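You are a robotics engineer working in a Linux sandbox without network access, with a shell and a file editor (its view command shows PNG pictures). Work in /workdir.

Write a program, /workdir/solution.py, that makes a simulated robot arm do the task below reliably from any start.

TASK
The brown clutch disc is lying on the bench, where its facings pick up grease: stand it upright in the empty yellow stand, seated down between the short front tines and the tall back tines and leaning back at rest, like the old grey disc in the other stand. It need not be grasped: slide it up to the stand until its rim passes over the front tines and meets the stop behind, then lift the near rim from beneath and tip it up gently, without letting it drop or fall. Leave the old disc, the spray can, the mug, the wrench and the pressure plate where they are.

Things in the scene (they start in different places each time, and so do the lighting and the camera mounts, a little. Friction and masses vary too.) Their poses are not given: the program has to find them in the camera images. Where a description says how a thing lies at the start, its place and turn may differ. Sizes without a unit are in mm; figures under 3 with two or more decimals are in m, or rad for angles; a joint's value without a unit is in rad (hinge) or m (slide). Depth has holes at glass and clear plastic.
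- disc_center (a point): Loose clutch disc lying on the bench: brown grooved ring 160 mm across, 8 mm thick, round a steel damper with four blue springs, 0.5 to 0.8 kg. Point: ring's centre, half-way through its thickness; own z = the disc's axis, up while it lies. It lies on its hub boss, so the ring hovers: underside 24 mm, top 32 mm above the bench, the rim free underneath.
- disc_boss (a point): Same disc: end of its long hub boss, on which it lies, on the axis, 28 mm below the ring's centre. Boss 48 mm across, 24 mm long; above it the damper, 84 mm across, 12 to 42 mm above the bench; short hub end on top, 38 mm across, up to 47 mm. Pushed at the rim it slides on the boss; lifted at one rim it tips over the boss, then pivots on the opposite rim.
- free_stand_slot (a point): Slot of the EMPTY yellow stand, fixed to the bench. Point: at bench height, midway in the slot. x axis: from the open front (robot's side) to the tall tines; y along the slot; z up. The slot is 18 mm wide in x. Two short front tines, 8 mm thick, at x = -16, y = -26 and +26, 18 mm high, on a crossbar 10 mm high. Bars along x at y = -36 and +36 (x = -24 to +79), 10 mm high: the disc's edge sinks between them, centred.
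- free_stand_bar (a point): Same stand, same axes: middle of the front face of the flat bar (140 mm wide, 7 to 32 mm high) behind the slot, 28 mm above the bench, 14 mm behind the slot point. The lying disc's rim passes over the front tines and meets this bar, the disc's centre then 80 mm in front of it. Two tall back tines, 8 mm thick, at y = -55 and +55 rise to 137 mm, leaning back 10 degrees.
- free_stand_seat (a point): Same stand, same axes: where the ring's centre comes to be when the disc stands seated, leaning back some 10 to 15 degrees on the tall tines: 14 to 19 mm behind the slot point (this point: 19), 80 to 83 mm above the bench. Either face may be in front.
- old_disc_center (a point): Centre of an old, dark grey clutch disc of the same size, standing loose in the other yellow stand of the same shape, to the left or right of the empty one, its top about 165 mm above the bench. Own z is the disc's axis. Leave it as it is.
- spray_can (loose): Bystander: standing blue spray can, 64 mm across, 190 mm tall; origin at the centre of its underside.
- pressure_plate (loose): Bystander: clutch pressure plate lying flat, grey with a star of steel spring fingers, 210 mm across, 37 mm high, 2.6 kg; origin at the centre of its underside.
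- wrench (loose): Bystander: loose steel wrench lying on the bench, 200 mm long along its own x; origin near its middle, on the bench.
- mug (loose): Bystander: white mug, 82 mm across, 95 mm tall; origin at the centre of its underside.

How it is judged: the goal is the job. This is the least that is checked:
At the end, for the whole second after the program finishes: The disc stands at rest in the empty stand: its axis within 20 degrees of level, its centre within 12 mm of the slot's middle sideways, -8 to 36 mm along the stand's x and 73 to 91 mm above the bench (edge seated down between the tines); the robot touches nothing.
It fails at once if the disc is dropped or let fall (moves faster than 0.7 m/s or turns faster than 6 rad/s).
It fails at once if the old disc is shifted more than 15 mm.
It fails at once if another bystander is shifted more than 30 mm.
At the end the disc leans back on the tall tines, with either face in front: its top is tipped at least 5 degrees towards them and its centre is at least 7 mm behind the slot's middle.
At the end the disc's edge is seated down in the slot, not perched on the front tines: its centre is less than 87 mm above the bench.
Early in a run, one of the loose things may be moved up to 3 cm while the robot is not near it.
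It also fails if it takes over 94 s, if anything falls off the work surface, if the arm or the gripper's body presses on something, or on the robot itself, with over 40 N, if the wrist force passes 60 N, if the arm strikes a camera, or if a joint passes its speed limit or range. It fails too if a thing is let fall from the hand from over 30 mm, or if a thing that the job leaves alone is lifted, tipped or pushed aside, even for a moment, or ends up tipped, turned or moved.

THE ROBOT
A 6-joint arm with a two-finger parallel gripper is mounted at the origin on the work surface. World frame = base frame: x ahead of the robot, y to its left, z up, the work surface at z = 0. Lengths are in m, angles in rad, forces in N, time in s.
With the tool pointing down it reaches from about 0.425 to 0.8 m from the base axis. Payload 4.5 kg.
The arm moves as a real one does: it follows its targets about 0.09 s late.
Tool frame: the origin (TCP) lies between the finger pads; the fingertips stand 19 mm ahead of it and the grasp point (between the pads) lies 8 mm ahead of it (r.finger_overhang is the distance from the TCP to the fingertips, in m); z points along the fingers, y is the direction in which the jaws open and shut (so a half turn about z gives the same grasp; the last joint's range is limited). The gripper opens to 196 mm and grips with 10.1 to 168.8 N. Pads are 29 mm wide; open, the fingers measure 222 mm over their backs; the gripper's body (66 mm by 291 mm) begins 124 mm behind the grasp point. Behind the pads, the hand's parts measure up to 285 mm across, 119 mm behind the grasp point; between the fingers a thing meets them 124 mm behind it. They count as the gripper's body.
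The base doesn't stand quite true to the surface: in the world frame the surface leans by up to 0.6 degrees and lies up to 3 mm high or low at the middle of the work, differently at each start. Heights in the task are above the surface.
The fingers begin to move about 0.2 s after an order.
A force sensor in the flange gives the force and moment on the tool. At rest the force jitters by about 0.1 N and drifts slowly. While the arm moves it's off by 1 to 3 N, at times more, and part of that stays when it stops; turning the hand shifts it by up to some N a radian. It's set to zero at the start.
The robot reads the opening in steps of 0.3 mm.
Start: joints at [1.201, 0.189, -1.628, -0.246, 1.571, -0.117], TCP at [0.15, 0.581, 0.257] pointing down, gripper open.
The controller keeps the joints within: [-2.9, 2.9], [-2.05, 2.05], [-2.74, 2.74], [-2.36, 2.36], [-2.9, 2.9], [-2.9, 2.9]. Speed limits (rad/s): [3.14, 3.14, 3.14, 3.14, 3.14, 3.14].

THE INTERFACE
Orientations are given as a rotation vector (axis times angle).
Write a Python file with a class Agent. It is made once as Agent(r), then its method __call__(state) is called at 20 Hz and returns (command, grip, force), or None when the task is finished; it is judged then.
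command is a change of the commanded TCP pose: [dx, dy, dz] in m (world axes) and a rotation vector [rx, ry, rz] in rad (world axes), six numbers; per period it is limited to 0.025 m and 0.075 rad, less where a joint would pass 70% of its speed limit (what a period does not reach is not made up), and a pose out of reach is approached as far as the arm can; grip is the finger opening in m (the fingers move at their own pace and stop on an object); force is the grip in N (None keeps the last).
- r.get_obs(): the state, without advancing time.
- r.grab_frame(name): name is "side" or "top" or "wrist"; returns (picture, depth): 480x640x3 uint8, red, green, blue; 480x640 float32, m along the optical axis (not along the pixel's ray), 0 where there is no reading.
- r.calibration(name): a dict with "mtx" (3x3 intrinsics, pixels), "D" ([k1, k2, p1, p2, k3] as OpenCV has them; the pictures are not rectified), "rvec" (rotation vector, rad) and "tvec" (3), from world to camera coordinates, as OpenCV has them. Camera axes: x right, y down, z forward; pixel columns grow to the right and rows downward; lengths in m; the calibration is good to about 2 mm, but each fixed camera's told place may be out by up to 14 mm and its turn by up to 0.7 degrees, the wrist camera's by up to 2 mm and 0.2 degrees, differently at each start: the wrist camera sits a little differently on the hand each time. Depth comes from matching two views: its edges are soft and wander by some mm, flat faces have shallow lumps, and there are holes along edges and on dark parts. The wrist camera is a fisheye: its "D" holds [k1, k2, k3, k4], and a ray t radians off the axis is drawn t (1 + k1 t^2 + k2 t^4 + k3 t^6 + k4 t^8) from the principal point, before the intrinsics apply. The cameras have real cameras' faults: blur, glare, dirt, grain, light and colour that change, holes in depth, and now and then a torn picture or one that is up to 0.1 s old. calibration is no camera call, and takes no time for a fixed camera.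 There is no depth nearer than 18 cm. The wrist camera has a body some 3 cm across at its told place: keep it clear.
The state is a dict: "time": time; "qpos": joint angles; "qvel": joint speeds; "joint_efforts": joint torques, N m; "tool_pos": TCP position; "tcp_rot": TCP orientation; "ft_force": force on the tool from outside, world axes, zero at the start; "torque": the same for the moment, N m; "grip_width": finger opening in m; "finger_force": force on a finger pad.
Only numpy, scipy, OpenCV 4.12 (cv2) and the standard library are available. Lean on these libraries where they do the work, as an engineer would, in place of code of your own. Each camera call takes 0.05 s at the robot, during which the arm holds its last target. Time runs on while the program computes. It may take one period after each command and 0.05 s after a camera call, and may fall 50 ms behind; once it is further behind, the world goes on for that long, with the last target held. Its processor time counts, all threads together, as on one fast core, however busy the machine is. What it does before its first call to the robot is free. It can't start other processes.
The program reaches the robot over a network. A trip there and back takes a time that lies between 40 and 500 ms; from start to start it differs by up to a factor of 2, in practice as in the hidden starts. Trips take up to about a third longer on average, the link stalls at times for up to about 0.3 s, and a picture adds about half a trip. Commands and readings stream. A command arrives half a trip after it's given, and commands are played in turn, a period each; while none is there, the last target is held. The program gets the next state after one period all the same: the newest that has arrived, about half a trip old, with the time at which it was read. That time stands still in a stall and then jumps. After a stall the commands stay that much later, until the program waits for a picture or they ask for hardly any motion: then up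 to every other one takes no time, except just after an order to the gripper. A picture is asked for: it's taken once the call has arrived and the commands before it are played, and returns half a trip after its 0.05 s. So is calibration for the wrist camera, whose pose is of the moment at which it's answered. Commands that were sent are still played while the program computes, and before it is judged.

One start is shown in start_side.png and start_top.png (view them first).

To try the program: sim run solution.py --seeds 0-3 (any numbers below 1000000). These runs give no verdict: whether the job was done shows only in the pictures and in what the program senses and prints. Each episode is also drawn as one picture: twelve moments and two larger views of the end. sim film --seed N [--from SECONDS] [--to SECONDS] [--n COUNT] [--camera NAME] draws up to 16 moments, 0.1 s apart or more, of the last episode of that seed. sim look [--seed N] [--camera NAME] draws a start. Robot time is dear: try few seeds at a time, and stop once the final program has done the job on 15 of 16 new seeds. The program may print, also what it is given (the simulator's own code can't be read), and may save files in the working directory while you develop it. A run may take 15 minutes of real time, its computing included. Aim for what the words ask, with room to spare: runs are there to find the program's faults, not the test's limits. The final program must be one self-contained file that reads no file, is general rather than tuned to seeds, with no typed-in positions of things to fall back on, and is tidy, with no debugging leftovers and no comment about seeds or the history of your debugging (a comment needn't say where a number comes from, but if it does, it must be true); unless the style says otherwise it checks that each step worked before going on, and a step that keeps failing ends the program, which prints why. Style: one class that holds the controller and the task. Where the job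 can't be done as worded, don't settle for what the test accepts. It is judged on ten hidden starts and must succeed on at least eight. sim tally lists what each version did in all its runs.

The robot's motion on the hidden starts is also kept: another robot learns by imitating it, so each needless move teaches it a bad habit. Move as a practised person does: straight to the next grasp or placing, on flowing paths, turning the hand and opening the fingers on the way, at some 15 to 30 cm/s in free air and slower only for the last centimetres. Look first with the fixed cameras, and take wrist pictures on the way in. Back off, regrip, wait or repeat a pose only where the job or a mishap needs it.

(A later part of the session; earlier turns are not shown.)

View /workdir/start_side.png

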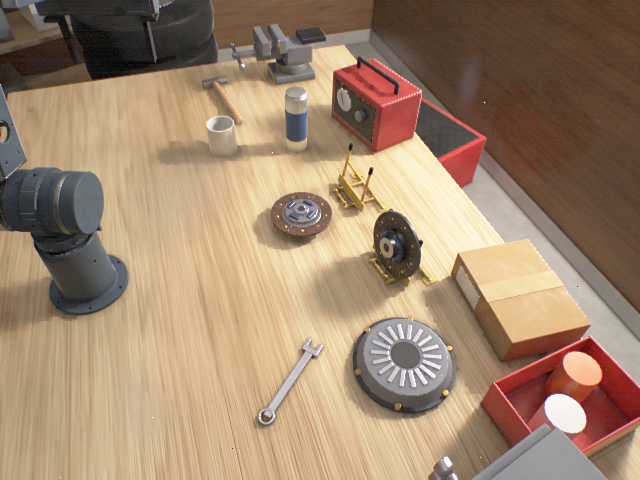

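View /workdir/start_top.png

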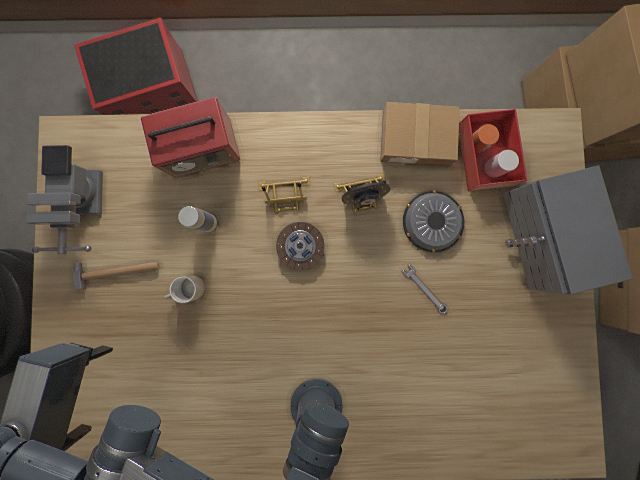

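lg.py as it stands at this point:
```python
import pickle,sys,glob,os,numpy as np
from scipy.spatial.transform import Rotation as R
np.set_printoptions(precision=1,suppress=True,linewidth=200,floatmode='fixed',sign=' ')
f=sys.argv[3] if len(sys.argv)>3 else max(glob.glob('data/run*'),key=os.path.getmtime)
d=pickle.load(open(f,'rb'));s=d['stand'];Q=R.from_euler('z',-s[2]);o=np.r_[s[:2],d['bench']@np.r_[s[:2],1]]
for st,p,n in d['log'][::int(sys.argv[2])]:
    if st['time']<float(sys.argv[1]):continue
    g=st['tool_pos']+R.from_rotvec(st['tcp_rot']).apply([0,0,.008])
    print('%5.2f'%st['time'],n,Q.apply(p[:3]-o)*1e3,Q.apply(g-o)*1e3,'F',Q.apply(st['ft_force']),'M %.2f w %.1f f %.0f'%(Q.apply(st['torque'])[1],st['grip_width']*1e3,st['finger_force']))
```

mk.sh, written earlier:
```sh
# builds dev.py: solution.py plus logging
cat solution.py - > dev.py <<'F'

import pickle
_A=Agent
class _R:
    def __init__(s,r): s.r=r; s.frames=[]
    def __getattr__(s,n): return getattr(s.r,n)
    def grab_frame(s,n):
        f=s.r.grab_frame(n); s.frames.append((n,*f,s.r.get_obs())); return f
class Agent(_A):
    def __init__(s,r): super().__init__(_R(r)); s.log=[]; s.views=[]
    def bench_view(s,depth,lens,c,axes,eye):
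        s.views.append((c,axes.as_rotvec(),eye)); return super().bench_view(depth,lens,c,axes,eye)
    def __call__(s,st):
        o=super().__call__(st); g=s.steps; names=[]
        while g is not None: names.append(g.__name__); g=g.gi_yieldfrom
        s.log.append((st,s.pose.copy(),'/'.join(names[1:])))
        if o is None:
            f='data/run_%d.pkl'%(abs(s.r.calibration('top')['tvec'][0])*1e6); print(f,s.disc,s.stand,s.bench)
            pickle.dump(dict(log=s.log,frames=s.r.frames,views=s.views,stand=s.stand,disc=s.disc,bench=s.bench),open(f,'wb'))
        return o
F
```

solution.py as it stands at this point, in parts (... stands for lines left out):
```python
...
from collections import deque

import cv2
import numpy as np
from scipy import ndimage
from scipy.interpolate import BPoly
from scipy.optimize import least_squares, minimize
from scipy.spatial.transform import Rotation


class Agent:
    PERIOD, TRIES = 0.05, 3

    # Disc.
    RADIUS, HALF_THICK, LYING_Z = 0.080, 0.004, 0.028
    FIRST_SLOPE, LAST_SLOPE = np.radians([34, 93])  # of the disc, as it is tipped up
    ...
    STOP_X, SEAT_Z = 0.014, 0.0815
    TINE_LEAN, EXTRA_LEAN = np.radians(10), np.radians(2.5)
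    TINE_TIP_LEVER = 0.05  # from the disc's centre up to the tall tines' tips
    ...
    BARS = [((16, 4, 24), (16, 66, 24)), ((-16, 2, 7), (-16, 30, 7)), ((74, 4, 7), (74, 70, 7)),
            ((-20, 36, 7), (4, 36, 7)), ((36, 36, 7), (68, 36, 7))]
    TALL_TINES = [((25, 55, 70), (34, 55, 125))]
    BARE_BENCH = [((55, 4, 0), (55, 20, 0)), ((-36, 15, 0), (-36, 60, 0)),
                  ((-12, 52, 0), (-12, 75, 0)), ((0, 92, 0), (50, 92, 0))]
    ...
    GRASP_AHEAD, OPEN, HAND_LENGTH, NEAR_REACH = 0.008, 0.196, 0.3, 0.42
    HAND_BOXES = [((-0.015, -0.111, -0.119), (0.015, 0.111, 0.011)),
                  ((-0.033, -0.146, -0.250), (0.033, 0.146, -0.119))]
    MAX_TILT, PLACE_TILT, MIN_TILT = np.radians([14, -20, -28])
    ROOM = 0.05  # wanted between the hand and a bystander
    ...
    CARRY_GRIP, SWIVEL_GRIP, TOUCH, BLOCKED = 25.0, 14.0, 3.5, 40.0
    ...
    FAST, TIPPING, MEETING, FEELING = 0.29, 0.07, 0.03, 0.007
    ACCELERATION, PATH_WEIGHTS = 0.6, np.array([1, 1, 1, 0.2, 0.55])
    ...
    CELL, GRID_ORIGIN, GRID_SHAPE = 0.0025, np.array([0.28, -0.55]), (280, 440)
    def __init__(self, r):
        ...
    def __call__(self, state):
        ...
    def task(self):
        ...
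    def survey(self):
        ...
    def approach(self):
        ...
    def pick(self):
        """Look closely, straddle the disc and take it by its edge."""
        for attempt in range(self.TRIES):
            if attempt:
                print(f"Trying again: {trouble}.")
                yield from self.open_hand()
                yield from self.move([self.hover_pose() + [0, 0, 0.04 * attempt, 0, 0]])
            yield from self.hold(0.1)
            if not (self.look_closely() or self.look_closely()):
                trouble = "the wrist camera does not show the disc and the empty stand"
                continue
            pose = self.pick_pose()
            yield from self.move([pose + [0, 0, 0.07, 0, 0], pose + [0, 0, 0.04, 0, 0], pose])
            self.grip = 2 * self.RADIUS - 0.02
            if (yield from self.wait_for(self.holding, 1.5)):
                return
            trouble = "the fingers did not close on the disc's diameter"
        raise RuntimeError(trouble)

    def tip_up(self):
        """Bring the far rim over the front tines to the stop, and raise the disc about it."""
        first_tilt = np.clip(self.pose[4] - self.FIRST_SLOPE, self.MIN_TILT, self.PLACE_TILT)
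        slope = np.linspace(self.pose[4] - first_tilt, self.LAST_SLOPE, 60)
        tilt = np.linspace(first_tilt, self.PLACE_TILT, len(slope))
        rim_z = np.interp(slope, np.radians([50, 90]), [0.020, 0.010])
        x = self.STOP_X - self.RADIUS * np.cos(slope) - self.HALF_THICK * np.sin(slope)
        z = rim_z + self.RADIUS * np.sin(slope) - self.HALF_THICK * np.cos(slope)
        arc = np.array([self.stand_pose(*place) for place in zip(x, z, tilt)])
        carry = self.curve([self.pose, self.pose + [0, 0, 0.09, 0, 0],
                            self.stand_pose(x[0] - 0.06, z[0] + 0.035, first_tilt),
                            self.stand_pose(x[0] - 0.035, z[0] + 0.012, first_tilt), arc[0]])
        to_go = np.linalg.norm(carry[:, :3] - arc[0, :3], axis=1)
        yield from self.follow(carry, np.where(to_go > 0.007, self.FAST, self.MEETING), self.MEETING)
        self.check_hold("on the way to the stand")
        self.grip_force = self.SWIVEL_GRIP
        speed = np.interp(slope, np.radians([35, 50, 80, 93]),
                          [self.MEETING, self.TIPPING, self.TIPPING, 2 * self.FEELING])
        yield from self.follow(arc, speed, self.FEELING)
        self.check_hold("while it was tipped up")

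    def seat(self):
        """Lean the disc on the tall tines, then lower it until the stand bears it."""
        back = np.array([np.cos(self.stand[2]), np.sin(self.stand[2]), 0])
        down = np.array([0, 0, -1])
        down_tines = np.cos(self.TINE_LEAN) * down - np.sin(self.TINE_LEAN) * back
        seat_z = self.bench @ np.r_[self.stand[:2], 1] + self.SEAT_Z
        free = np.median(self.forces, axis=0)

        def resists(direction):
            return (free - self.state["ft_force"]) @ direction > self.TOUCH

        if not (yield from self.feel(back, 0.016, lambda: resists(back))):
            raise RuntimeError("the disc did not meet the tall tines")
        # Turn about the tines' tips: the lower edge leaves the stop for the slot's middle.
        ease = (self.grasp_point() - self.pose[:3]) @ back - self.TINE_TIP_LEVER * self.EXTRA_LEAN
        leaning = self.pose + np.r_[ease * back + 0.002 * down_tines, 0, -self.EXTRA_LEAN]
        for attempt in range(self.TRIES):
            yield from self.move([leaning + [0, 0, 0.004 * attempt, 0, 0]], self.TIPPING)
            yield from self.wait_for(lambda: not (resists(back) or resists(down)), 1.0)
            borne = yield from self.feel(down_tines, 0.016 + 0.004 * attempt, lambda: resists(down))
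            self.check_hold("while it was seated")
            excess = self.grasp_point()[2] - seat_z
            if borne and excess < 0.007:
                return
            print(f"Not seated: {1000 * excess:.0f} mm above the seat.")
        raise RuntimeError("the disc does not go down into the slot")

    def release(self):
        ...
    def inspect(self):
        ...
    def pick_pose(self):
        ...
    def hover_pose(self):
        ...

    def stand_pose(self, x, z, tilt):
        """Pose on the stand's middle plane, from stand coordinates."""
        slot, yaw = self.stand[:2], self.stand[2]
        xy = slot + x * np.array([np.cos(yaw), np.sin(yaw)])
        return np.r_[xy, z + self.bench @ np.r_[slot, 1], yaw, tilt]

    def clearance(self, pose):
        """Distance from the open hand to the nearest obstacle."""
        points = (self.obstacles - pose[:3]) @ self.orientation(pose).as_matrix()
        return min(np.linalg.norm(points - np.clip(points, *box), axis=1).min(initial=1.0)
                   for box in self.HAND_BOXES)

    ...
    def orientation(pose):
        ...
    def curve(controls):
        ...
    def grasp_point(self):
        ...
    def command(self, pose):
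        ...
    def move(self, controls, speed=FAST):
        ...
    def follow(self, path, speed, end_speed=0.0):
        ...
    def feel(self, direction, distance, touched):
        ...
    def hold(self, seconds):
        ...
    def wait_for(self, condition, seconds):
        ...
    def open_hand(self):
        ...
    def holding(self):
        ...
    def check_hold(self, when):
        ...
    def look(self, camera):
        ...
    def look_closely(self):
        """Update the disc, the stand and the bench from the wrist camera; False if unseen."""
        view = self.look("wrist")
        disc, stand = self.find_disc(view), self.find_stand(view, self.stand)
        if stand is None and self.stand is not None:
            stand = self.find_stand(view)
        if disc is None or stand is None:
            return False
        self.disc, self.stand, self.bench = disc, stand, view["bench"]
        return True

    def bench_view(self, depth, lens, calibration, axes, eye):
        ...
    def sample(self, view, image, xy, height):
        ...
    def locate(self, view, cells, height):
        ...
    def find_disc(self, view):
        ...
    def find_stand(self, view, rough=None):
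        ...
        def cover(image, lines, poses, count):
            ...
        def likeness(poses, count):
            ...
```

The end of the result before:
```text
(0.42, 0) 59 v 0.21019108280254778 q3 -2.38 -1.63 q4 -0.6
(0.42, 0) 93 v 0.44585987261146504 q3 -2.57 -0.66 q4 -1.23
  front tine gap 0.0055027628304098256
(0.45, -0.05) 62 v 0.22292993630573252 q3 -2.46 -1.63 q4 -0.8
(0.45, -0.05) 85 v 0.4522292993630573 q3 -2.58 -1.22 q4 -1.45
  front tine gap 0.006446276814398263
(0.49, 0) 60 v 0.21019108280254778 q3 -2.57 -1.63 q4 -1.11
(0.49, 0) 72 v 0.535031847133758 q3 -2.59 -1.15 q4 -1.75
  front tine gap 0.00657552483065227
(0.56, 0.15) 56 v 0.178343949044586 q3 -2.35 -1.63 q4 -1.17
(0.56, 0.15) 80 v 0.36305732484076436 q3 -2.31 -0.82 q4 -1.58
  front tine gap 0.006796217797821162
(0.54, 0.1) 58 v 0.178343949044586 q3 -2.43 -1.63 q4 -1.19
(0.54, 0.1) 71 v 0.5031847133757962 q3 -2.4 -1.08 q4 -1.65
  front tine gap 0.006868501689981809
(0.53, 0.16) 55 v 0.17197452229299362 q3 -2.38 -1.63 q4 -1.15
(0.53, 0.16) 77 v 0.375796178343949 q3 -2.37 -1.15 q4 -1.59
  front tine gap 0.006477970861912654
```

```bash
cd /workdir; python3 - <<'E'
import re
s=open('solution.py').read()
i=s.index('        carry = self.curve(');j=s.index('        to_go =')
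s=s[:i]+"        carry = self.carry_path(arc[0])\n"+s[j:]
s=s.replace('''    def clearance(self''','''    def carry_path(self, end):
        """Low arc to the stop, bowed away from the stands where a bystander is close."""
        back = np.array([np.cos(self.stand[2]), np.sin(self.stand[2]), 0, 0, 0])
        up = np.array([0, 0, 1, 0, 0])
        others = self.obstacles[np.linalg.norm(self.obstacles[:, :2] - self.stand[:2], axis=1) > 0.11, :2]
        for bow in (0.0, 0.02, 0.04, 0.06):
            path = self.curve([self.pose, self.pose + 0.09 * up - bow / 2 * back,
                               end + 0.035 * up - (0.06 + bow) * back, end + 0.012 * up - 0.035 * back, end])
            gaps = cdist(path[::8, :2], others).min(axis=1, initial=1.0) - self.RADIUS
            if gaps.min() >= min(gaps[0], 0.03):
                break
        return path

    def clearance(self''')
s=s.replace("from scipy.spatial.transform","from scipy.spatial.distance import cdist\nfrom scipy.spatial.transform")
s=s.replace('''            return False
        self.disc, self.stand''','''            return False
        if self.stand is not None and np.linalg.norm(stand[:2] - self.stand[:2]) < 0.05:
            self.obstacles[:, :2] += stand[:2] - self.stand[:2]  # the fixed camera's error
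        self.disc, self.stand''')
s=re.sub(r' *self\.dbg = .*\n','',s)
s=s.replace('''        for attempt in range(self.TRIES):
            if attempt:
''','''        trouble = None
        for attempt in range(self.TRIES):
            if trouble:
''')
open('solution.py','w').write(s)
E
sh mk.sh; for s in 3 5; do sim run dev.py --seeds $s; python3 lg.py 5.8 2 | grep -E 'tip_up|seat' | head -48; done; sim film --seed 3 --from 4 --to 12.5 --n 16
```

```text
seed 3: ran (15.72 s, 0.23 s of it while the program computed)
  peaks (forces smoothed over 0.04 s; joint_speed as a share of its limit): {'wrist_N': 17.13, 'joint_speed': 0.52}
  printed:
    The disc's top is 158 mm high, 32 mm behind the slot.
    Done: the disc stands in the stand.
    data/run_55736.pkl [ 0.47175843 -0.04813419] [ 0.65378257 -0.10825732 -0.02811211] [ 0.01040943  0.00439434 -0.00659969]
seed 3 drawn, picture: /workdir/pics/film_12_3.png
1 run
 5.86 tip_up/follow [-182.6   54.2   43.3] [-183.4   55.3   27.0] F [ 0.9 -2.0 -1.2] M 0.36 w 159.5 f 25
 5.95 tip_up/follow [-180.1   52.2   55.6] [-184.4   55.6   27.5] F [ 0.7 -1.2 -7.7] M 0.76 w 159.5 f 25
 6.05 tip_up/follow [-175.8   49.0   66.8] [-185.2   55.8   32.6] F [-1.1 -1.3 -7.0] M 0.86 w 159.5 f 25
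 6.15 tip_up/follow [-170.0   44.7   75.7] [-183.9   55.3   42.8] F [-1.4 -1.2 -6.6] M 0.81 w 159.5 f 25
 6.25 tip_up/follow [-163.7   40.3   81.8] [-181.0   53.2   54.7] F [-1.7 -0.3 -5.1] M 0.72 w 159.5 f 25
 6.36 tip_up/follow [-157.1   35.7   85.9] [-175.9   49.6   66.5] F [-0.7  0.2 -5.9] M 0.52 w 159.5 f 25
 6.46 tip_up/follow [-150.1   31.2   88.4] [-169.9   45.3   75.1] F [ 0.4 -1.5 -4.9] M 0.25 w 159.5 f 25
 6.55 tip_up/follow [-142.9   26.7   89.7] [-164.0   41.2   80.7] F [ 0.3 -1.0 -7.0] M -0.06 w 159.5 f 25
 6.66 tip_up/follow [-135.2   22.1   90.0] [-156.5   36.2   85.8] F [-0.2  0.1 -5.6] M -0.17 w 159.5 f 25
 6.76 tip_up/follow [-127.0   17.6   89.2] [-149.5   31.7   88.4] F [ 0.7 -0.2 -5.4] M -0.34 w 159.5 f 25
 6.86 tip_up/follow [-118.0   13.2   87.4] [-142.2   27.2   89.6] F [-0.4 -0.3 -6.4] M -0.53 w 159.5 f 25
 6.95 tip_up/follow [-107.9    8.8   84.3] [-135.1   23.0   89.7] F [-0.5 -0.8 -6.3] M -0.71 w 159.5 f 25
 7.05 tip_up/follow [-96.4   4.8  79.8] [-126.8   18.5   88.9] F [ 0.4 -1.2 -5.5] M -0.91 w 159.5 f 25
 7.15 tip_up/follow [-84.6   2.0  74.5] [-117.7   14.1   87.1] F [ 0.8 -0.8 -7.1] M -1.08 w 159.5 f 25
 7.26 tip_up/follow [-73.0   0.5  69.0] [-106.4    9.3   83.6] F [-0.1 -1.6 -6.3] M -1.31 w 159.5 f 25
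 7.32 tip_up/follow [-64.2   0.1  65.1] [-99.7   7.0  81.0] F [-0.5 -1.7 -6.0] M -1.44 w 159.5 f 25
 7.45 tip_up/follow [-60.1   0.0  63.4] [-84.3   3.2  74.0] F [ 4.3 -1.7 -7.3] M -2.24 w 159.5 f 25
 7.55 tip_up/follow [-57.3   0.0  62.4] [-79.0   2.3  70.9] F [-2.7 -1.3 -6.2] M -1.21 w 159.5 f 25
 7.65 tip_up/follow [-54.6  -0.0  61.4] [-70.4   1.5  67.6] F [ 0.5 -1.9 -6.0] M -1.78 w 159.5 f 25
 7.76 tip_up/follow [-53.1  -0.0  63.8] [-63.2   1.2  64.2] F [ 0.3 -1.4 -7.0] M -1.86 w 159.5 f 25
 7.86 tip_up/follow [-51.2  -0.0  66.5] [-59.5   1.0  63.0] F [-0.3 -1.8 -6.2] M -1.72 w 159.5 f 25
 7.95 tip_up/follow [-48.9   0.0  69.6] [-56.6   0.7  62.4] F [-0.3 -1.2 -5.8] M -1.70 w 159.5 f 14
 8.05 tip_up/follow [-45.9  -0.0  73.1] [-54.7   0.6  62.6] F [-3.2 -1.3 -5.6] M -0.73 w 159.5 f 14
 8.15 tip_up/follow [-42.1   0.0  77.1] [-53.2   0.5  64.7] F [-4.7 -0.8 -5.2] M -0.32 w 159.5 f 14
 8.25 tip_up/follow [-37.2  -0.0  80.8] [-50.9   0.2  67.7] F [-4.1 -0.4 -5.8] M -0.51 w 159.5 f 14
 8.35 tip_up/follow [-31.6   0.0  83.8] [-47.9   0.1  71.3] F [-2.8 -1.2 -5.2] M -0.64 w 159.5 f 14
 8.46 tip_up/follow [-25.8   0.0  86.2] [-44.1   0.1  75.6] F [-3.2 -1.3 -5.4] M -0.73 w 159.5 f 14
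 8.56 tip_up/follow [-19.8   0.0  88.1] [-39.8   0.1  79.6] F [-2.3 -1.3 -5.7] M -0.67 w 159.5 f 14
 8.65 tip_up/follow [-13.6  -0.0  89.5] [-34.9   0.2  82.7] F [-1.9 -0.9 -4.8] M -0.85 w 159.5 f 14
 8.75 tip_up/follow [-7.3  0.0 90.4] [-29.3   0.3  85.4] F [-2.4 -0.9 -5.8] M -0.90 w 159.5 f 14
 8.85 tip_up/follow [-1.1 -0.0 90.7] [-23.4   0.3  87.5] F [-2.1 -1.3 -5.7] M -0.94 w 159.5 f 14
 8.96 tip_up/follow [  3.7   0.0  90.6] [-16.9   0.4  89.3] F [-0.8 -1.3 -5.7] M -0.97 w 159.5 f 14
 9.06 tip_up/follow [  7.4   0.0  90.3] [-10.7   0.4  90.4] F [-1.5 -0.5 -5.9] M -0.97 w 159.5 f 14
 9.15 tip_up/follow [ 10.2   0.0  90.0] [-4.9  0.4 91.0] F [-1.1 -1.8 -5.5] M -0.98 w 159.5 f 14
 9.25 tip_up/follow [ 12.3   0.0  90.1] [  0.8   0.4  91.1] F [-1.6 -1.3 -5.1] M -1.04 w 159.5 f 14
 9.35 tip_up/follow [13.6 -0.0 90.1] [  5.2   0.4  90.9] F [-1.9 -1.2 -5.7] M -1.01 w 159.5 f 14
 9.45 seat/feel [14.5 -0.0 90.1] [  8.5   0.4  90.6] F [-1.7 -1.9 -5.3] M -0.97 w 159.5 f 14
 9.55 seat/feel [15.2 -0.0 90.1] [ 11.0   0.4  90.5] F [-1.4 -1.6 -5.2] M -1.00 w 159.5 f 14
 9.66 seat/feel [15.9 -0.0 90.1] [ 12.9   0.4  90.5] F [-1.2 -1.3 -6.0] M -1.03 w 159.5 f 14
 9.75 seat/feel [16.6 -0.0 90.1] [ 14.1   0.4  90.6] F [-0.9 -1.3 -5.8] M -1.03 w 159.5 f 14
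 9.85 seat/feel [17.3 -0.0 90.1] [ 14.8   0.4  90.6] F [-1.4 -1.3 -6.1] M -0.97 w 159.5 f 14
 9.96 seat/feel [18.0 -0.0 90.1] [ 15.6   0.4  90.6] F [-1.7 -1.4 -6.1] M -0.99 w 159.5 f 14
10.06 seat/feel [18.7 -0.0 90.1] [ 16.4   0.4  90.6] F [-1.7 -1.0 -6.1] M -1.00 w 159.5 f 14
10.15 seat/feel [19.4 -0.0 90.1] [ 17.0   0.4  90.6] F [-1.5 -1.3 -6.2] M -0.98 w 159.5 f 14
10.25 seat/feel [20.1 -0.0 90.1] [ 17.7   0.4  90.6] F [-1.7 -1.6 -6.4] M -0.98 w 159.5 f 14
10.35 seat/feel [20.8 -0.0 90.1] [ 18.4   0.4  90.6] F [-2.0 -1.5 -6.3] M -0.95 w 159.5 f 14
10.45 seat/feel [21.5 -0.0 90.1] [ 19.1   0.4  90.6] F [-2.2 -1.4 -6.5] M -0.93 w 159.5 f 14
10.56 seat/feel [22.2 -0.0 90.1] [ 19.8   0.4  90.6] F [-2.2 -0.9 -6.3] M -0.86 w 159.5 f 14
seed 5: ran (15.13 s, 0.27 s of it while the program computed)
  peaks (forces smoothed over 0.04 s; joint_speed as a share of its limit): {'wrist_N': 13.89, 'joint_speed': 0.47}
  printed:
    The disc's top is 159 mm high, 32 mm behind the slot.
    Done: the disc stands in the stand.
    data/run_39382.pkl [0.55700491 0.05635994] [ 0.6707176   0.13422194 -0.04101335] [ 0.00153372  0.00968124 -0.00257675]
seed 5 drawn, picture: /workdir/pics/film_13_5.png
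1 run
 5.86 tip_up/follow [-110.6  -73.2   67.9] [-112.2  -81.7   34.7] F [ 1.0 -1.5 -5.4] M 0.96 w 159.5 f 25
 5.96 tip_up/follow [-110.4  -66.7   76.7] [-112.1  -80.2   45.7] F [ 0.7 -1.4 -4.5] M 0.84 w 159.5 f 25
 6.06 tip_up/follow [-110.0  -59.9   82.7] [-111.8  -76.7   57.8] F [ 1.9 -2.1 -4.8] M 0.67 w 159.5 f 25
 6.16 tip_up/follow [-109.4  -53.0   86.6] [-111.5  -71.3   68.5] F [ 1.8 -1.2 -4.1] M 0.56 w 159.5 f 25
 6.26 tip_up/follow [-108.5  -46.0   89.0] [-111.1  -64.9   76.8] F [ 1.7 -0.7 -4.9] M 0.33 w 159.5 f 25
 6.36 tip_up/follow [-107.2  -39.0   90.2] [-110.7  -58.4   82.4] F [ 2.8 -1.1 -4.8] M 0.11 w 159.5 f 25
 6.46 tip_up/follow [-105.4  -32.0   90.2] [-110.1  -51.4   86.1] F [ 2.4 -1.2 -6.7] M 0.00 w 159.5 f 25
 6.56 tip_up/follow [-103.0  -25.1   89.2] [-108.7  -44.5   89.2] F [ 2.6 -2.5 -4.8] M -0.26 w 159.5 f 25
 6.66 tip_up/follow [-99.6 -18.2  86.9] [-107.2  -37.5   90.3] F [ 4.4 -1.2 -4.0] M -0.50 w 159.5 f 25
 6.76 tip_up/follow [-94.6 -11.4  83.3] [-105.3  -30.5   90.1] F [ 2.4 -2.5 -5.1] M -0.70 w 159.5 f 25
 6.86 tip_up/follow [-87.6  -5.7  78.2] [-102.6  -23.6   88.8] F [ 2.8 -0.0 -6.3] M -0.87 w 159.5 f 25
 6.96 tip_up/follow [-78.4  -1.9  72.3] [-98.7 -16.7  86.3] F [ 3.0 -0.6 -5.8] M -1.05 w 159.5 f 25
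 7.06 tip_up/follow [-68.3  -0.3  67.0] [-93.2 -10.1  82.4] F [ 2.7 -0.4 -4.6] M -1.26 w 159.5 f 25
 7.16 tip_up/follow [-61.7  -0.0  64.1] [-85.7  -4.9  77.1] F [ 1.9 -0.8 -5.3] M -1.42 w 159.5 f 25
 7.26 tip_up/follow [-58.7  -0.0  62.9] [-76.4  -1.7  71.2] F [ 4.0 -1.5 -5.9] M -1.62 w 159.5 f 25
 7.36 tip_up/follow [-56.0  -0.0  61.9] [-67.5  -0.3  66.3] F [ 4.8 -0.2 -6.3] M -1.80 w 159.5 f 25
 7.46 tip_up/follow [-53.8   0.0  62.7] [-62.1   0.4  63.8] F [ 4.1 -1.2 -6.3] M -1.72 w 159.5 f 25
 7.56 tip_up/follow [-51.9  -0.0  65.5] [-58.6   0.6  63.0] F [ 3.5 -0.7 -5.6] M -1.63 w 159.5 f 25
 7.66 tip_up/follow [-49.6  -0.0  68.7] [-56.1   0.6  62.2] F [-1.5 -0.9 -4.6] M -0.05 w 159.5 f 14
 7.76 tip_up/follow [-46.5   0.0  72.4] [-54.5   0.6  63.4] F [-1.3 -0.8 -4.9] M -0.16 w 159.5 f 14
 7.86 tip_up/follow [-42.6   0.0  76.7] [-51.8   0.6  66.6] F [-0.4 -1.4 -5.2] M -0.43 w 159.5 f 14
 7.96 tip_up/follow [-37.2   0.0  80.8] [-48.8   0.6  70.2] F [ 0.5 -0.8 -5.9] M -0.83 w 159.5 f 14
 8.06 tip_up/follow [-31.0  -0.0  84.1] [-45.3   0.6  74.2] F [ 2.0 -0.4 -6.0] M -1.09 w 159.5 f 14
 8.16 tip_up/follow [-24.6  -0.0  86.7] [-40.9   0.6  78.5] F [ 1.2 -1.0 -5.6] M -0.98 w 159.5 f 14
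 8.26 tip_up/follow [-17.9   0.0  88.6] [-35.2   0.6  82.5] F [ 1.7  0.2 -5.1] M -0.92 w 159.5 f 14
 8.36 tip_up/follow [-11.0  -0.0  89.9] [-29.0   0.6  85.6] F [ 2.2 -0.7 -4.9] M -0.99 w 159.5 f 14
 8.46 tip_up/follow [-4.1  0.0 90.6] [-22.4   0.6  88.0] F [ 2.0 -0.2 -5.8] M -1.04 w 159.5 f 14
 8.56 tip_up/follow [  1.9   0.0  90.6] [-15.7   0.6  89.8] F [ 2.7  0.5 -5.6] M -1.09 w 159.5 f 14
 8.65 tip_up/follow [ 6.4 -0.0 90.4] [-9.4  0.6 90.9] F [ 2.7 -0.4 -5.2] M -1.11 w 159.5 f 14
 8.76 tip_up/follow [ 9.6 -0.0 90.0] [-2.1  0.6 91.4] F [ 3.0 -1.0 -4.8] M -1.15 w 159.5 f 14
 8.86 tip_up/follow [ 12.0   0.0  90.1] [  3.5   0.6  91.4] F [ 2.3 -1.0 -5.3] M -1.20 w 159.5 f 14
 8.96 tip_up/follow [ 13.6   0.0  90.1] [  7.5   0.5  91.0] F [ 2.1 -0.7 -5.0] M -1.18 w 159.5 f 14
 9.06 seat/feel [14.5 -0.0 90.1] [ 10.4   0.5  90.6] F [ 2.1 -0.6 -5.4] M -1.17 w 159.5 f 14
 9.16 seat/feel [15.2 -0.0 90.1] [ 12.6   0.4  90.6] F [ 2.3 -0.2 -5.0] M -1.22 w 159.5 f 14
 9.25 seat/feel [15.9 -0.0 90.1] [ 13.9   0.4  90.6] F [ 2.5 -0.6 -5.3] M -1.19 w 159.5 f 14
 9.35 seat/feel [16.6 -0.0 90.1] [ 14.7   0.4  90.6] F [ 2.6 -0.6 -5.0] M -1.19 w 159.5 f 14
 9.46 seat/feel [17.3 -0.0 90.1] [ 15.5   0.4  90.6] F [ 2.0 -0.5 -5.4] M -1.17 w 159.5 f 14
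 9.56 seat/feel [18.0 -0.0 90.1] [ 16.2   0.4  90.6] F [ 2.1 -1.1 -5.4] M -1.17 w 159.5 f 14
 9.66 seat/feel [18.7 -0.0 90.1] [ 16.9   0.4  90.6] F [ 2.1 -1.0 -5.1] M -1.17 w 159.5 f 14
 9.75 seat/feel [19.4 -0.0 90.1] [ 17.6   0.4  90.6] F [ 1.9 -1.1 -5.6] M -1.13 w 159.5 f 14
 9.86 seat/feel [20.1 -0.0 90.1] [ 18.3   0.4  90.6] F [ 2.2 -0.7 -5.5] M -1.13 w 159.5 f 14
 9.96 seat/feel [20.8 -0.0 90.1] [ 19.0   0.4  90.6] F [ 1.8 -0.7 -5.8] M -1.11 w 159.5 f 14
10.06 seat/feel [21.5 -0.0 90.1] [ 19.6   0.4  90.6] F [-1.0 -1.5 -4.6] M -0.17 w 159.5 f 14
10.16 seat/move/follow [21.1 -0.0 89.9] [ 19.7   0.4  90.4] F [-5.2 -1.3 -2.5] M 1.11 w 159.5 f 14
10.26 seat/move/follow [19.9 -0.0 89.4] [ 19.8   0.4  90.2] F [-9.5 -1.6 -1.1] M 2.35 w 159.5 f 14
10.36 seat/move/follow [18.8 -0.0 88.9] [ 19.8   0.4  90.0] F [-10.0  -1.0  -0.7] M 2.50 w 159.5 f 14
10.46 seat/move/follow [17.6 -0.0 88.3] [ 19.7   0.4  89.9] F [-5.1 -0.3 -2.8] M 0.89 w 159.5 f 14
10.56 seat/move/follow [17.1 -0.0 88.1] [ 19.6   0.3  89.8] F [ 1.4 -0.3 -5.2] M -1.05 w 159.5 f 14
picture: /workdir/pics/part_2_3.png
```

View /workdir/pics/part_2_3.png

```bash
cd /workdir; cat solution.py
```

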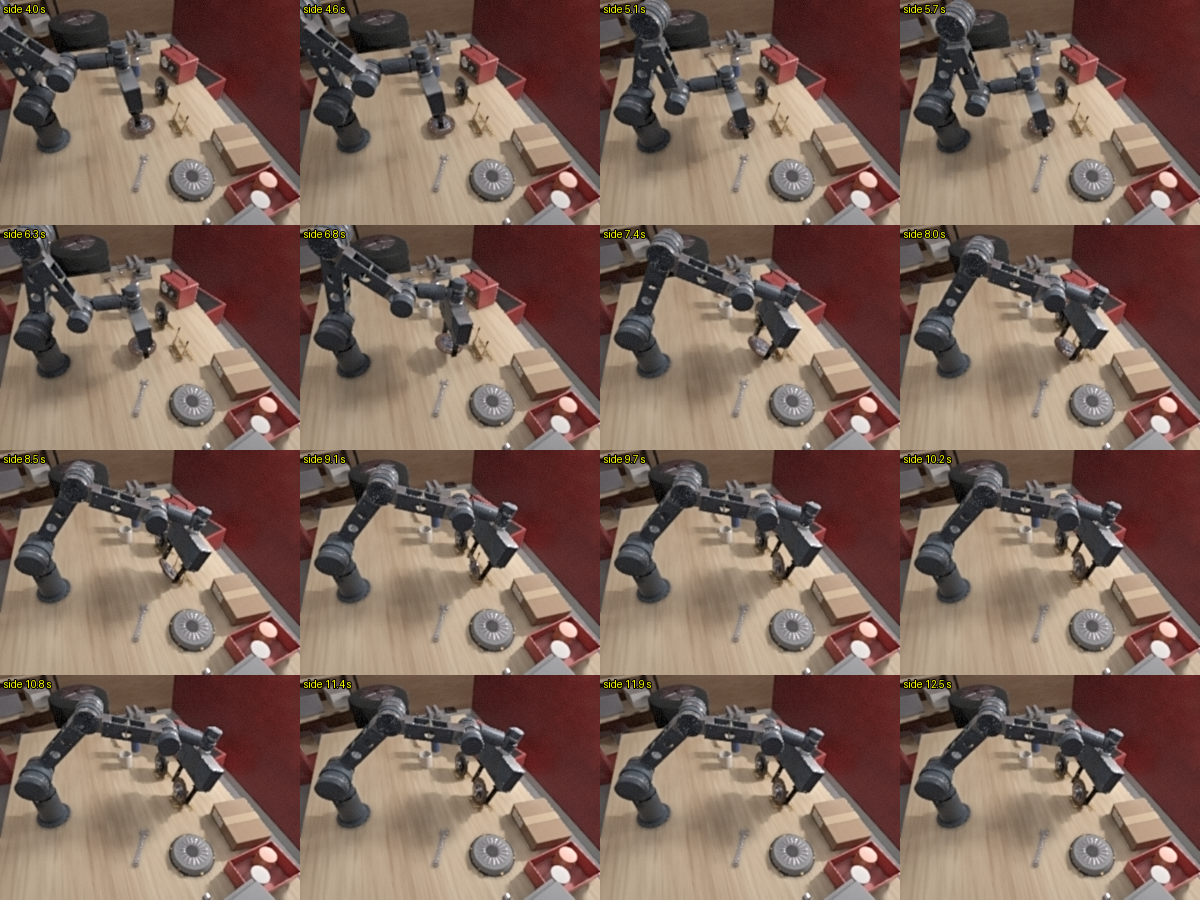

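```text
"""Stand the loose clutch disc upright in the empty stand.

The pads hold the disc by its edge, at the two ends of a diameter, clear of the
facings. The far rim is brought over the front tines to the stop. With a light
grip the pads then act as trunnions: the disc tips up about its far rim until
it meets the tall tines, is lowered into the slot, and only then let go.

A pose is (x, y, z, yaw, tilt) of the grasp point. The jaws are level and open
across the heading `yaw`; a positive tilt points the fingers ahead.
"""
from collections import deque

import cv2
import numpy as np
from scipy import ndimage
from scipy.interpolate import BPoly
from scipy.optimize import least_squares, minimize
from scipy.spatial.distance import cdist
from scipy.spatial.transform import Rotation


class Agent:
    PERIOD, TRIES = 0.05, 3

    # Disc.
    RADIUS, HALF_THICK, LYING_Z = 0.080, 0.004, 0.028
    FIRST_SLOPE, LAST_SLOPE = np.radians([34, 93])  # of the disc, as it is tipped up
    # Stand, in its own axes.
    STOP_X, SEAT_Z = 0.014, 0.0815
    TINE_LEAN, EXTRA_LEAN = np.radians(10), np.radians(2.5)
    TINE_TIP_LEVER = 0.05  # from the disc's centre up to the tall tines' tips
    # Lines on one half of the stand, from and to in mm, by which it is recognised.
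    BARS = [((16, 4, 24), (16, 66, 24)), ((-16, 2, 7), (-16, 30, 7)), ((74, 4, 7), (74, 70, 7)),
            ((-20, 36, 7), (4, 36, 7)), ((36, 36, 7), (68, 36, 7))]
    TALL_TINES = [((25, 55, 70), (34, 55, 125))]
    BARE_BENCH = [((55, 4, 0), (55, 20, 0)), ((-36, 15, 0), (-36, 60, 0)),
                  ((-12, 52, 0), (-12, 75, 0)), ((0, 92, 0), (50, 92, 0))]
    # Hand; the boxes hold the open fingers and the body, in tool axes from the grasp point.
    GRASP_AHEAD, OPEN, HAND_LENGTH, NEAR_REACH = 0.008, 0.196, 0.3, 0.42
    HAND_BOXES = [((-0.015, -0.111, -0.119), (0.015, 0.111, 0.011)),
                  ((-0.033, -0.146, -0.250), (0.033, 0.146, -0.119))]
    MAX_TILT, PLACE_TILT, MIN_TILT = np.radians([14, -20, -28])
    ROOM = 0.05  # wanted between the hand and a bystander
    # Forces.
    CARRY_GRIP, SWIVEL_GRIP, TOUCH, BLOCKED = 25.0, 14.0, 3.5, 40.0
    # Speeds and acceleration, along a path in which yaw and tilt count as lengths.
    FAST, TIPPING, MEETING, FEELING = 0.29, 0.07, 0.03, 0.007
    ACCELERATION, PATH_WEIGHTS = 0.6, np.array([1, 1, 1, 0.2, 0.55])
    # Grid on the bench onto which depth pictures are resampled.
    CELL, GRID_ORIGIN, GRID_SHAPE = 0.0025, np.array([0.28, -0.55]), (280, 440)

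    def __init__(self, r):
        self.r = r
        self.grip, self.grip_force = self.OPEN, self.CARRY_GRIP
        self.state = self.pose = self.hand_eye = None
        self.disc = self.stand = self.obstacles = None
        self.bench = np.zeros(3)  # z = bench . (x, y, 1)
        self.speed = 0.0
        self.forces = deque(maxlen=7)
        self.steps = self.task()

    def __call__(self, state):
        self.state = state
        self.forces.append(state["ft_force"])
        try:
            return next(self.steps), self.grip, self.grip_force
        except StopIteration:
            print("Done: the disc stands in the stand.")
        except RuntimeError as reason:
            print(f"Stopped: {reason}.")
        return None

    # ------------------------------------------------------------------ task

    def task(self):
        self.survey()
        yield from self.approach()
        yield from self.pick()
        yield from self.tip_up()
        yield from self.seat()
        yield from self.release()
        self.inspect()

    def survey(self):
        """Find the disc, the stand and all that stands tall with a fixed camera."""
        yaw, pitch, _ = Rotation.from_rotvec(self.state["tcp_rot"]).as_euler("ZYX")
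        self.pose = np.r_[self.grasp_point(), yaw, -pitch]
        self.hand_eye = self.r.calibration("wrist"), self.r.get_obs()
        for camera in ("top", "top", "side", "side"):
            view = self.look(camera)
            self.disc = self.find_disc(view)
            if self.disc is not None:
                break
        else:
            raise RuntimeError("the fixed cameras do not show the disc")
        self.stand = self.find_stand(view)
        self.obstacles = view["points"][view["height"] > 0.06][::8]

    def approach(self):
        """Swing round to the disc, sinking as early as the bystanders allow."""
        start, end = self.pose, self.hover_pose()
        bow = (start + end) / 2 * [1.25, 1.25, 1, 1, 1]
        bow[2] = start[2]
        above = np.r_[end[:2], start[2], end[3:]]
        for lateness in range(4):
            path = self.curve([start, bow] + [above] * lateness + [end])
            if min(self.clearance(pose) for pose in path[::8]) > self.ROOM:
                break
        yield from self.follow(path, self.FAST)

    def pick(self):
        """Look closely, straddle the disc and take it by its edge."""
        trouble = None
        for attempt in range(self.TRIES):
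            if trouble:
                print(f"Trying again: {trouble}.")
                yield from self.open_hand()
                yield from self.move([self.hover_pose() + [0, 0, 0.04 * attempt, 0, 0]])
            yield from self.hold(0.1)
            if not (self.look_closely() or self.look_closely()):
                trouble = "the wrist camera does not show the disc and the empty stand"
                continue
            pose = self.pick_pose()
            yield from self.move([pose + [0, 0, 0.07, 0, 0], pose + [0, 0, 0.04, 0, 0], pose])
            self.grip = 2 * self.RADIUS - 0.02
            if (yield from self.wait_for(self.holding, 1.5)):
                return
            trouble = "the fingers did not close on the disc's diameter"
        raise RuntimeError(trouble)

    def tip_up(self):
        """Bring the far rim over the front tines to the stop, and raise the disc about it."""
        first_tilt = np.clip(self.pose[4] - self.FIRST_SLOPE, self.MIN_TILT, self.PLACE_TILT)
        slope = np.linspace(self.pose[4] - first_tilt, self.LAST_SLOPE, 60)
        tilt = np.linspace(first_tilt, self.PLACE_TILT, len(slope))
        rim_z = np.interp(slope, np.radians([50, 90]), [0.020, 0.010])
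        x = self.STOP_X - self.RADIUS * np.cos(slope) - self.HALF_THICK * np.sin(slope)
        z = rim_z + self.RADIUS * np.sin(slope) - self.HALF_THICK * np.cos(slope)
        arc = np.array([self.stand_pose(*place) for place in zip(x, z, tilt)])
        carry = self.carry_path(arc[0])
        to_go = np.linalg.norm(carry[:, :3] - arc[0, :3], axis=1)
        yield from self.follow(carry, np.where(to_go > 0.007, self.FAST, self.MEETING), self.MEETING)
        self.check_hold("on the way to the stand")
        self.grip_force = self.SWIVEL_GRIP
        speed = np.interp(slope, np.radians([35, 50, 80, 93]),
                          [self.MEETING, self.TIPPING, self.TIPPING, 2 * self.FEELING])
        yield from self.follow(arc, speed, self.FEELING)
        self.check_hold("while it was tipped up")

    def seat(self):
        """Lean the disc on the tall tines, then lower it until the stand bears it."""
        back = np.array([np.cos(self.stand[2]), np.sin(self.stand[2]), 0])
        down = np.array([0, 0, -1])
        down_tines = np.cos(self.TINE_LEAN) * down - np.sin(self.TINE_LEAN) * back
        seat_z = self.bench @ np.r_[self.stand[:2], 1] + self.SEAT_Z
        free = np.median(self.forces, axis=0)

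        def resists(direction):
            return (free - self.state["ft_force"]) @ direction > self.TOUCH

        if not (yield from self.feel(back, 0.016, lambda: resists(back))):
            raise RuntimeError("the disc did not meet the tall tines")
        # Turn about the tines' tips: the lower edge leaves the stop for the slot's middle.
        ease = (self.grasp_point() - self.pose[:3]) @ back - self.TINE_TIP_LEVER * self.EXTRA_LEAN
        leaning = self.pose + np.r_[ease * back + 0.002 * down_tines, 0, -self.EXTRA_LEAN]
        for attempt in range(self.TRIES):
            yield from self.move([leaning + [0, 0, 0.004 * attempt, 0, 0]], self.TIPPING)
            yield from self.wait_for(lambda: not (resists(back) or resists(down)), 1.0)
            borne = yield from self.feel(down_tines, 0.016 + 0.004 * attempt, lambda: resists(down))
            self.check_hold("while it was seated")
            excess = self.grasp_point()[2] - seat_z
            if borne and excess < 0.007:
                return
            print(f"Not seated: {1000 * excess:.0f} mm above the seat.")
        raise RuntimeError("the disc does not go down into the slot")

    def release(self):
        yield from self.open_hand()
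        yield from self.move([self.pose + [0, 0, 0.05, 0, 0], self.pose + [0, 0, 0.11, 0, np.radians(10)]])
        yield from self.hold(0.1)

    def inspect(self):
        """Check that the disc's top is where it is when seated and leaning back."""
        origin = np.r_[self.stand[:2], 0]
        for _ in range(self.TRIES):
            view = self.look("wrist")
            x, y, z = Rotation.from_euler("z", -self.stand[2]).apply(view["points"][view["height"] > 0.14] - origin).T
            top = (abs(x) < 0.07) & (abs(y) < 0.025)
            if top.sum() > 20:
                behind, high = np.median(x[top]), np.percentile(z[top], 95)
                print(f"The disc's top is {1000 * high:.0f} mm high, {1000 * behind:.0f} mm behind the slot.")
                if 0.022 < behind < 0.046 and abs(high - 2 * self.RADIUS) < 0.006:
                    return
        raise RuntimeError("the disc is not seen leaning in the stand")

    # -------------------------------------------------------------- planning

    def pick_pose(self):
        """Grasp square to the stand, or turned as far as bystanders require.

        The fingers point as far ahead as the arm's inner reach allows, so
        that turning the hand back gives the disc its first slope.
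        """
        z = self.bench @ np.r_[self.disc, 1] + self.LYING_Z
        tilt = min((np.hypot(*self.disc) - self.NEAR_REACH) / self.HAND_LENGTH, self.MAX_TILT)
        yaw = np.arctan2(self.disc[1], self.disc[0]) if self.stand is None else self.stand[2]
        poses = [np.r_[self.disc, z, yaw + turn, tilt] for turn in np.radians(np.arange(-40, 41, 10))]
        return max(poses, key=lambda pose: min(self.clearance(pose), self.ROOM) - 0.02 * abs(pose[3] - yaw))

    def hover_pose(self):
        """Short of the grasp, where the wrist camera sees the disc and the stand."""
        pose = self.pick_pose()
        return pose + np.r_[self.orientation(pose).apply([-0.012, 0, -0.12]), 0, 0]

    def stand_pose(self, x, z, tilt):
        """Pose on the stand's middle plane, from stand coordinates."""
        slot, yaw = self.stand[:2], self.stand[2]
        xy = slot + x * np.array([np.cos(yaw), np.sin(yaw)])
        return np.r_[xy, z + self.bench @ np.r_[slot, 1], yaw, tilt]

    def carry_path(self, end):
        """Low arc to the stop, bowed away from the stands where a bystander is close."""
        back = np.array([np.cos(self.stand[2]), np.sin(self.stand[2]), 0, 0, 0])
        up = np.array([0, 0, 1, 0, 0])
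        others = self.obstacles[np.linalg.norm(self.obstacles[:, :2] - self.stand[:2], axis=1) > 0.11, :2]
        for bow in (0.0, 0.02, 0.04, 0.06):
            path = self.curve([self.pose, self.pose + 0.09 * up - bow / 2 * back,
                               end + 0.035 * up - (0.06 + bow) * back, end + 0.012 * up - 0.035 * back, end])
            gaps = cdist(path[::8, :2], others).min(axis=1, initial=1.0) - self.RADIUS
            if gaps.min() >= min(gaps[0], 0.03):
                break
        return path

    def clearance(self, pose):
        """Distance from the open hand to the nearest obstacle."""
        points = (self.obstacles - pose[:3]) @ self.orientation(pose).as_matrix()
        return min(np.linalg.norm(points - np.clip(points, *box), axis=1).min(initial=1.0)
                   for box in self.HAND_BOXES)

    # ---------------------------------------------------------------- motion

    @staticmethod
    def orientation(pose):
        return Rotation.from_euler("ZYX", [pose[3], -pose[4], np.pi])

    @staticmethod
    def curve(controls):
        """Poses along the Bezier curve with these control poses."""
        return BPoly(np.array(controls)[:, None], [0, 1])(np.linspace(0, 1, 200))

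    def grasp_point(self):
        tool = Rotation.from_rotvec(self.state["tcp_rot"])
        return self.state["tool_pos"] + tool.apply([0, 0, self.GRASP_AHEAD])

    def command(self, pose):
        """The change of TCP pose that makes `pose` the commanded one."""
        old, new = self.orientation(self.pose), self.orientation(pose)
        offset = [0, 0, self.GRASP_AHEAD]
        shift = pose[:3] - new.apply(offset) - self.pose[:3] + old.apply(offset)
        self.pose = pose
        return np.r_[shift, (new * old.inv()).as_rotvec()]

    def move(self, controls, speed=FAST):
        yield from self.follow(self.curve([self.pose, *controls]), speed)

    def follow(self, path, speed, end_speed=0.0):
        """Run along the poses within `speed` (one value, or one for each pose)."""
        step = np.linalg.norm(np.diff(path, axis=0) * self.PATH_WEIGHTS, axis=1)
        along = np.r_[0, np.cumsum(step)]
        limit = np.ones(len(path)) * speed
        limit[[0, -1]] = self.speed, end_speed
        speeds = np.sqrt((limit ** 2 + 2 * self.ACCELERATION * abs(along - along[:, None])).min(axis=1))
        times = np.r_[0, np.cumsum(2 * step / (speeds[1:] + speeds[:-1]))]
        for t in np.linspace(0, times[-1], int(times[-1] / self.PERIOD) + 2)[1:]:
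            if np.linalg.norm(self.state["ft_force"]) > self.BLOCKED:
                raise RuntimeError("the hand is blocked")
            yield self.command(np.array([np.interp(t, times, column) for column in path.T]))
        self.speed = end_speed

    def feel(self, direction, distance, touched):
        """Creep until `touched()`, pausing while the link stalls; False if it never is."""
        step = self.FEELING * self.PERIOD
        self.speed, last_time = 0.0, None
        while distance > 0 and not touched():
            advance = step if self.state["time"] != last_time else 0.0
            last_time = self.state["time"]
            distance -= advance
            yield self.command(self.pose + np.r_[advance * direction, 0, 0])
        return (yield from self.wait_for(touched, 0.5))

    def hold(self, seconds):
        yield from self.wait_for(lambda: False, seconds)

    def wait_for(self, condition, seconds):
        for _ in range(round(seconds / self.PERIOD)):
            if condition():
                break
            yield np.zeros(6)
        return condition()

    def open_hand(self):
        self.grip = self.OPEN
        if not (yield from self.wait_for(lambda: self.state["grip_width"] > 2 * self.RADIUS + 0.003, 2.0)):
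            raise RuntimeError("the fingers do not open")

    def holding(self):
        return abs(self.state["grip_width"] - 2 * self.RADIUS) < 0.003 and self.state["finger_force"] > 5

    def check_hold(self, when):
        if not self.holding():
            raise RuntimeError(f"the disc slipped {when}")

    # ------------------------------------------------------------ perception

    def look(self, camera):
        """Take a depth picture; the arm must be at rest for the wrist camera."""
        _, depth = self.r.grab_frame(camera)
        calibration = self.hand_eye[0] if camera == "wrist" else self.r.calibration(camera)
        axes = Rotation.from_rotvec(calibration["rvec"]).inv()
        eye = -axes.apply(calibration["tvec"])
        if camera == "wrist":
            then, now = self.hand_eye[1], self.r.get_obs()
            turn = Rotation.from_rotvec(now["tcp_rot"]) * Rotation.from_rotvec(then["tcp_rot"]).inv()
            axes, eye = turn * axes, now["tool_pos"] + turn.apply(eye - then["tool_pos"])
        lens = cv2.fisheye if camera == "wrist" else cv2
        return self.bench_view(depth, lens, calibration, axes, eye)

    def look_closely(self):
        """Update the disc, the stand and the bench from the wrist camera; False if unseen."""
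        view = self.look("wrist")
        disc, stand = self.find_disc(view), self.find_stand(view, self.stand)
        if stand is None and self.stand is not None:
            stand = self.find_stand(view)
        if disc is None or stand is None:
            return False
        if self.stand is not None and np.linalg.norm(stand[:2] - self.stand[:2]) < 0.05:
            self.obstacles[:, :2] += stand[:2] - self.stand[:2]  # the fixed camera's error
        self.disc, self.stand, self.bench = disc, stand, view["bench"]
        return True

    def bench_view(self, depth, lens, calibration, axes, eye):
        """What the ray to each grid cell hits, and how high above the bench."""
        to_ray = np.array([[0, self.CELL, self.GRID_ORIGIN[0] - eye[0]],
                           [self.CELL, 0, self.GRID_ORIGIN[1] - eye[1]],
                           [0, 0, -eye[2]]])
        to_camera = axes.as_matrix().T @ to_ray
        maps = lens.initUndistortRectifyMap(calibration["mtx"], calibration["D"], np.linalg.inv(to_camera),
                                            np.eye(3), self.GRID_SHAPE[::-1], cv2.CV_32FC1)
        depth = cv2.remap(depth, *maps, cv2.INTER_NEAREST)
        rows, columns = np.indices(self.GRID_SHAPE)
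        cells = np.dstack([columns, rows, np.ones(self.GRID_SHAPE)])
        scale = np.where(depth > 0, depth, np.nan) / (cells @ to_camera[2])
        points = eye + cells @ to_ray.T * scale[..., None]

        sample = points[::4, ::4].reshape(-1, 3)
        sample = sample[abs(sample[:, 2]) < 0.05]
        design = np.c_[sample[:, :2], np.ones(len(sample))]
        bench = np.array([0, 0, np.median(sample[:, 2])])
        for band in (0.012, 0.005, 0.003):
            on_bench = abs(sample[:, 2] - design @ bench) < band
            bench = np.linalg.lstsq(design[on_bench], sample[on_bench, 2], rcond=None)[0]
        points[..., 2] -= points[..., :2] @ bench[:2] + bench[2]
        return {"eye": eye, "bench": bench, "points": points, "height": points[..., 2]}

    def sample(self, view, image, xy, height):
        """Read a grid image where points at `height` above the bench are seen."""
        eye, bench = view["eye"], view["bench"]
        z = height + xy @ bench[:2] + bench[2]
        seen = eye[:2] + (xy - eye[:2]) * (eye[2] / (eye[2] - z))[..., None]
        return ndimage.map_coordinates(image, np.moveaxis((seen - self.GRID_ORIGIN) / self.CELL, -1, 0), order=1)

    def locate(self, view, cells, height):
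        """Where a point is that lies at `height` and is seen in a grid cell."""
        eye, bench = view["eye"], view["bench"]
        seen = self.GRID_ORIGIN + cells * self.CELL
        z = height + seen @ bench[:2] + bench[2]
        return eye[:2] + (seen - eye[:2]) * (1 - z / eye[2])[..., None]

    def find_disc(self, view):
        """Centre (x, y) of the lying disc, or None."""
        height = view["height"]
        top = self.LYING_Z + self.HALF_THICK
        raised = (height > top / 2) & (height < 2 * top)
        evidence = raised.astype(np.float32) - (height < top / 2)
        radius = self.RADIUS / self.CELL / (1 - top / view["eye"][2])
        span = np.arange(-int(1.3 * radius), int(1.3 * radius) + 1)
        distance = np.hypot(span, span[:, None]) / radius
        inside, around = distance < 1, (distance > 1) & (distance < 1.3)
        match = cv2.filter2D(evidence, -1, inside / inside.sum() - around / around.sum())
        _, best, _, cell = cv2.minMaxLoc(match)
        if best < 1.1:
            return None
        centre = self.locate(view, np.array(cell[::-1]), top)

        # Fit a circle to the edge, along those spokes that nothing hides.
        angles = np.linspace(0, 2 * np.pi, 90, endpoint=False)
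        spokes = np.c_[np.cos(angles), np.sin(angles)]
        radii = self.RADIUS + np.linspace(-0.016, 0.016, 33)
        xy = centre + spokes[:, None] * radii[:, None]
        on_disc, unread, hidden = (self.sample(view, mask.astype(np.float32), xy, top - 0.002).mean(axis=1)
                                   for mask in (raised, np.isnan(height), height > 2 * top))
        clear = (unread < 0.25) & (hidden == 0)
        if clear.mean() < 0.4:
            return None
        edge = (radii[0] + np.ptp(radii) * (on_disc + unread / 2))[clear]
        fit = least_squares(lambda p: spokes[clear] @ p[:2] + p[2] - edge, [0, 0, self.RADIUS],
                            loss="soft_l1", f_scale=0.002).x
        return centre + fit[:2] if abs(fit[2] - self.RADIUS) < 0.008 else None

    def find_stand(self, view, rough=None):
        """Slot (x, y, yaw) of the empty stand, or None."""
        height = view["height"]
        unread, tall = np.isnan(height), height > 0.04
        low = np.where(unread | tall, 0.2, np.clip(height / 0.014, 0, 1))
        low, tall, unread = (cv2.GaussianBlur(image.astype(np.float32), (0, 0), 1.2)
                             for image in (low, tall, unread))
        thin = cv2.morphologyEx(low, cv2.MORPH_TOPHAT, cv2.getStructuringElement(cv2.MORPH_ELLIPSE, (17, 17)))
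        upright, taken = tall + unread, tall + low

        def cover(image, lines, poses, count):
            """Mean of the image along the lines and their mirror images, per pose."""
            half = np.vstack([np.linspace(a, b, count) for a, b in lines]) / 1000
            x, y, z = np.vstack([half, half * [1, -1, 1]]).T
            cos, sin = np.cos(poses[..., 2:]), np.sin(poses[..., 2:])
            xy = poses[..., None, :2] + np.stack([cos * x - sin * y, sin * x + cos * y], axis=-1)
            return self.sample(view, image, xy, z).mean(axis=-1)

        def likeness(poses, count):
            return (cover(thin, self.BARS, poses, count) + 0.3 * cover(upright, self.TALL_TINES, poses, count)
                    - cover(taken, self.BARE_BENCH, poses, count))

        # Try every thin, low spot as the middle of the flat bar.
        bar_x, _, bar_z = np.array(self.BARS[0][0]) / 1000
        spots = self.locate(view, 2 * np.argwhere(thin[::2, ::2] > 0.4), bar_z)
        if rough is None:
            yaws = np.arctan2(spots[:, 1:], spots[:, :1]) + np.radians(np.arange(-42, 43, 6))
        else:
            spots = spots[np.linalg.norm(spots - rough[:2], axis=1) < 0.07]
            yaws = np.tile(rough[2] + np.radians([-6, -3, 0, 3, 6]), (len(spots), 1))
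        if not len(spots):
            return None
        poses = np.dstack([spots[:, :1] - bar_x * np.cos(yaws), spots[:, 1:] - bar_x * np.sin(yaws), yaws])
        poses = poses.reshape(-1, 3)
        poses = poses[np.argsort(likeness(poses, 2))[-300:]]
        start = poses[np.argmax(likeness(poses, 8))]
        simplex = start + np.vstack([np.zeros(3), np.diag([0.002, 0.003, 0.03])])
        fit = minimize(lambda pose: -cover(low, self.BARS, pose, 12), start, method="Nelder-Mead",
                       options={"initial_simplex": simplex, "xatol": 3e-4, "fatol": 1e-3}).x
        return fit if likeness(fit, 8) > 0.36 else None
```

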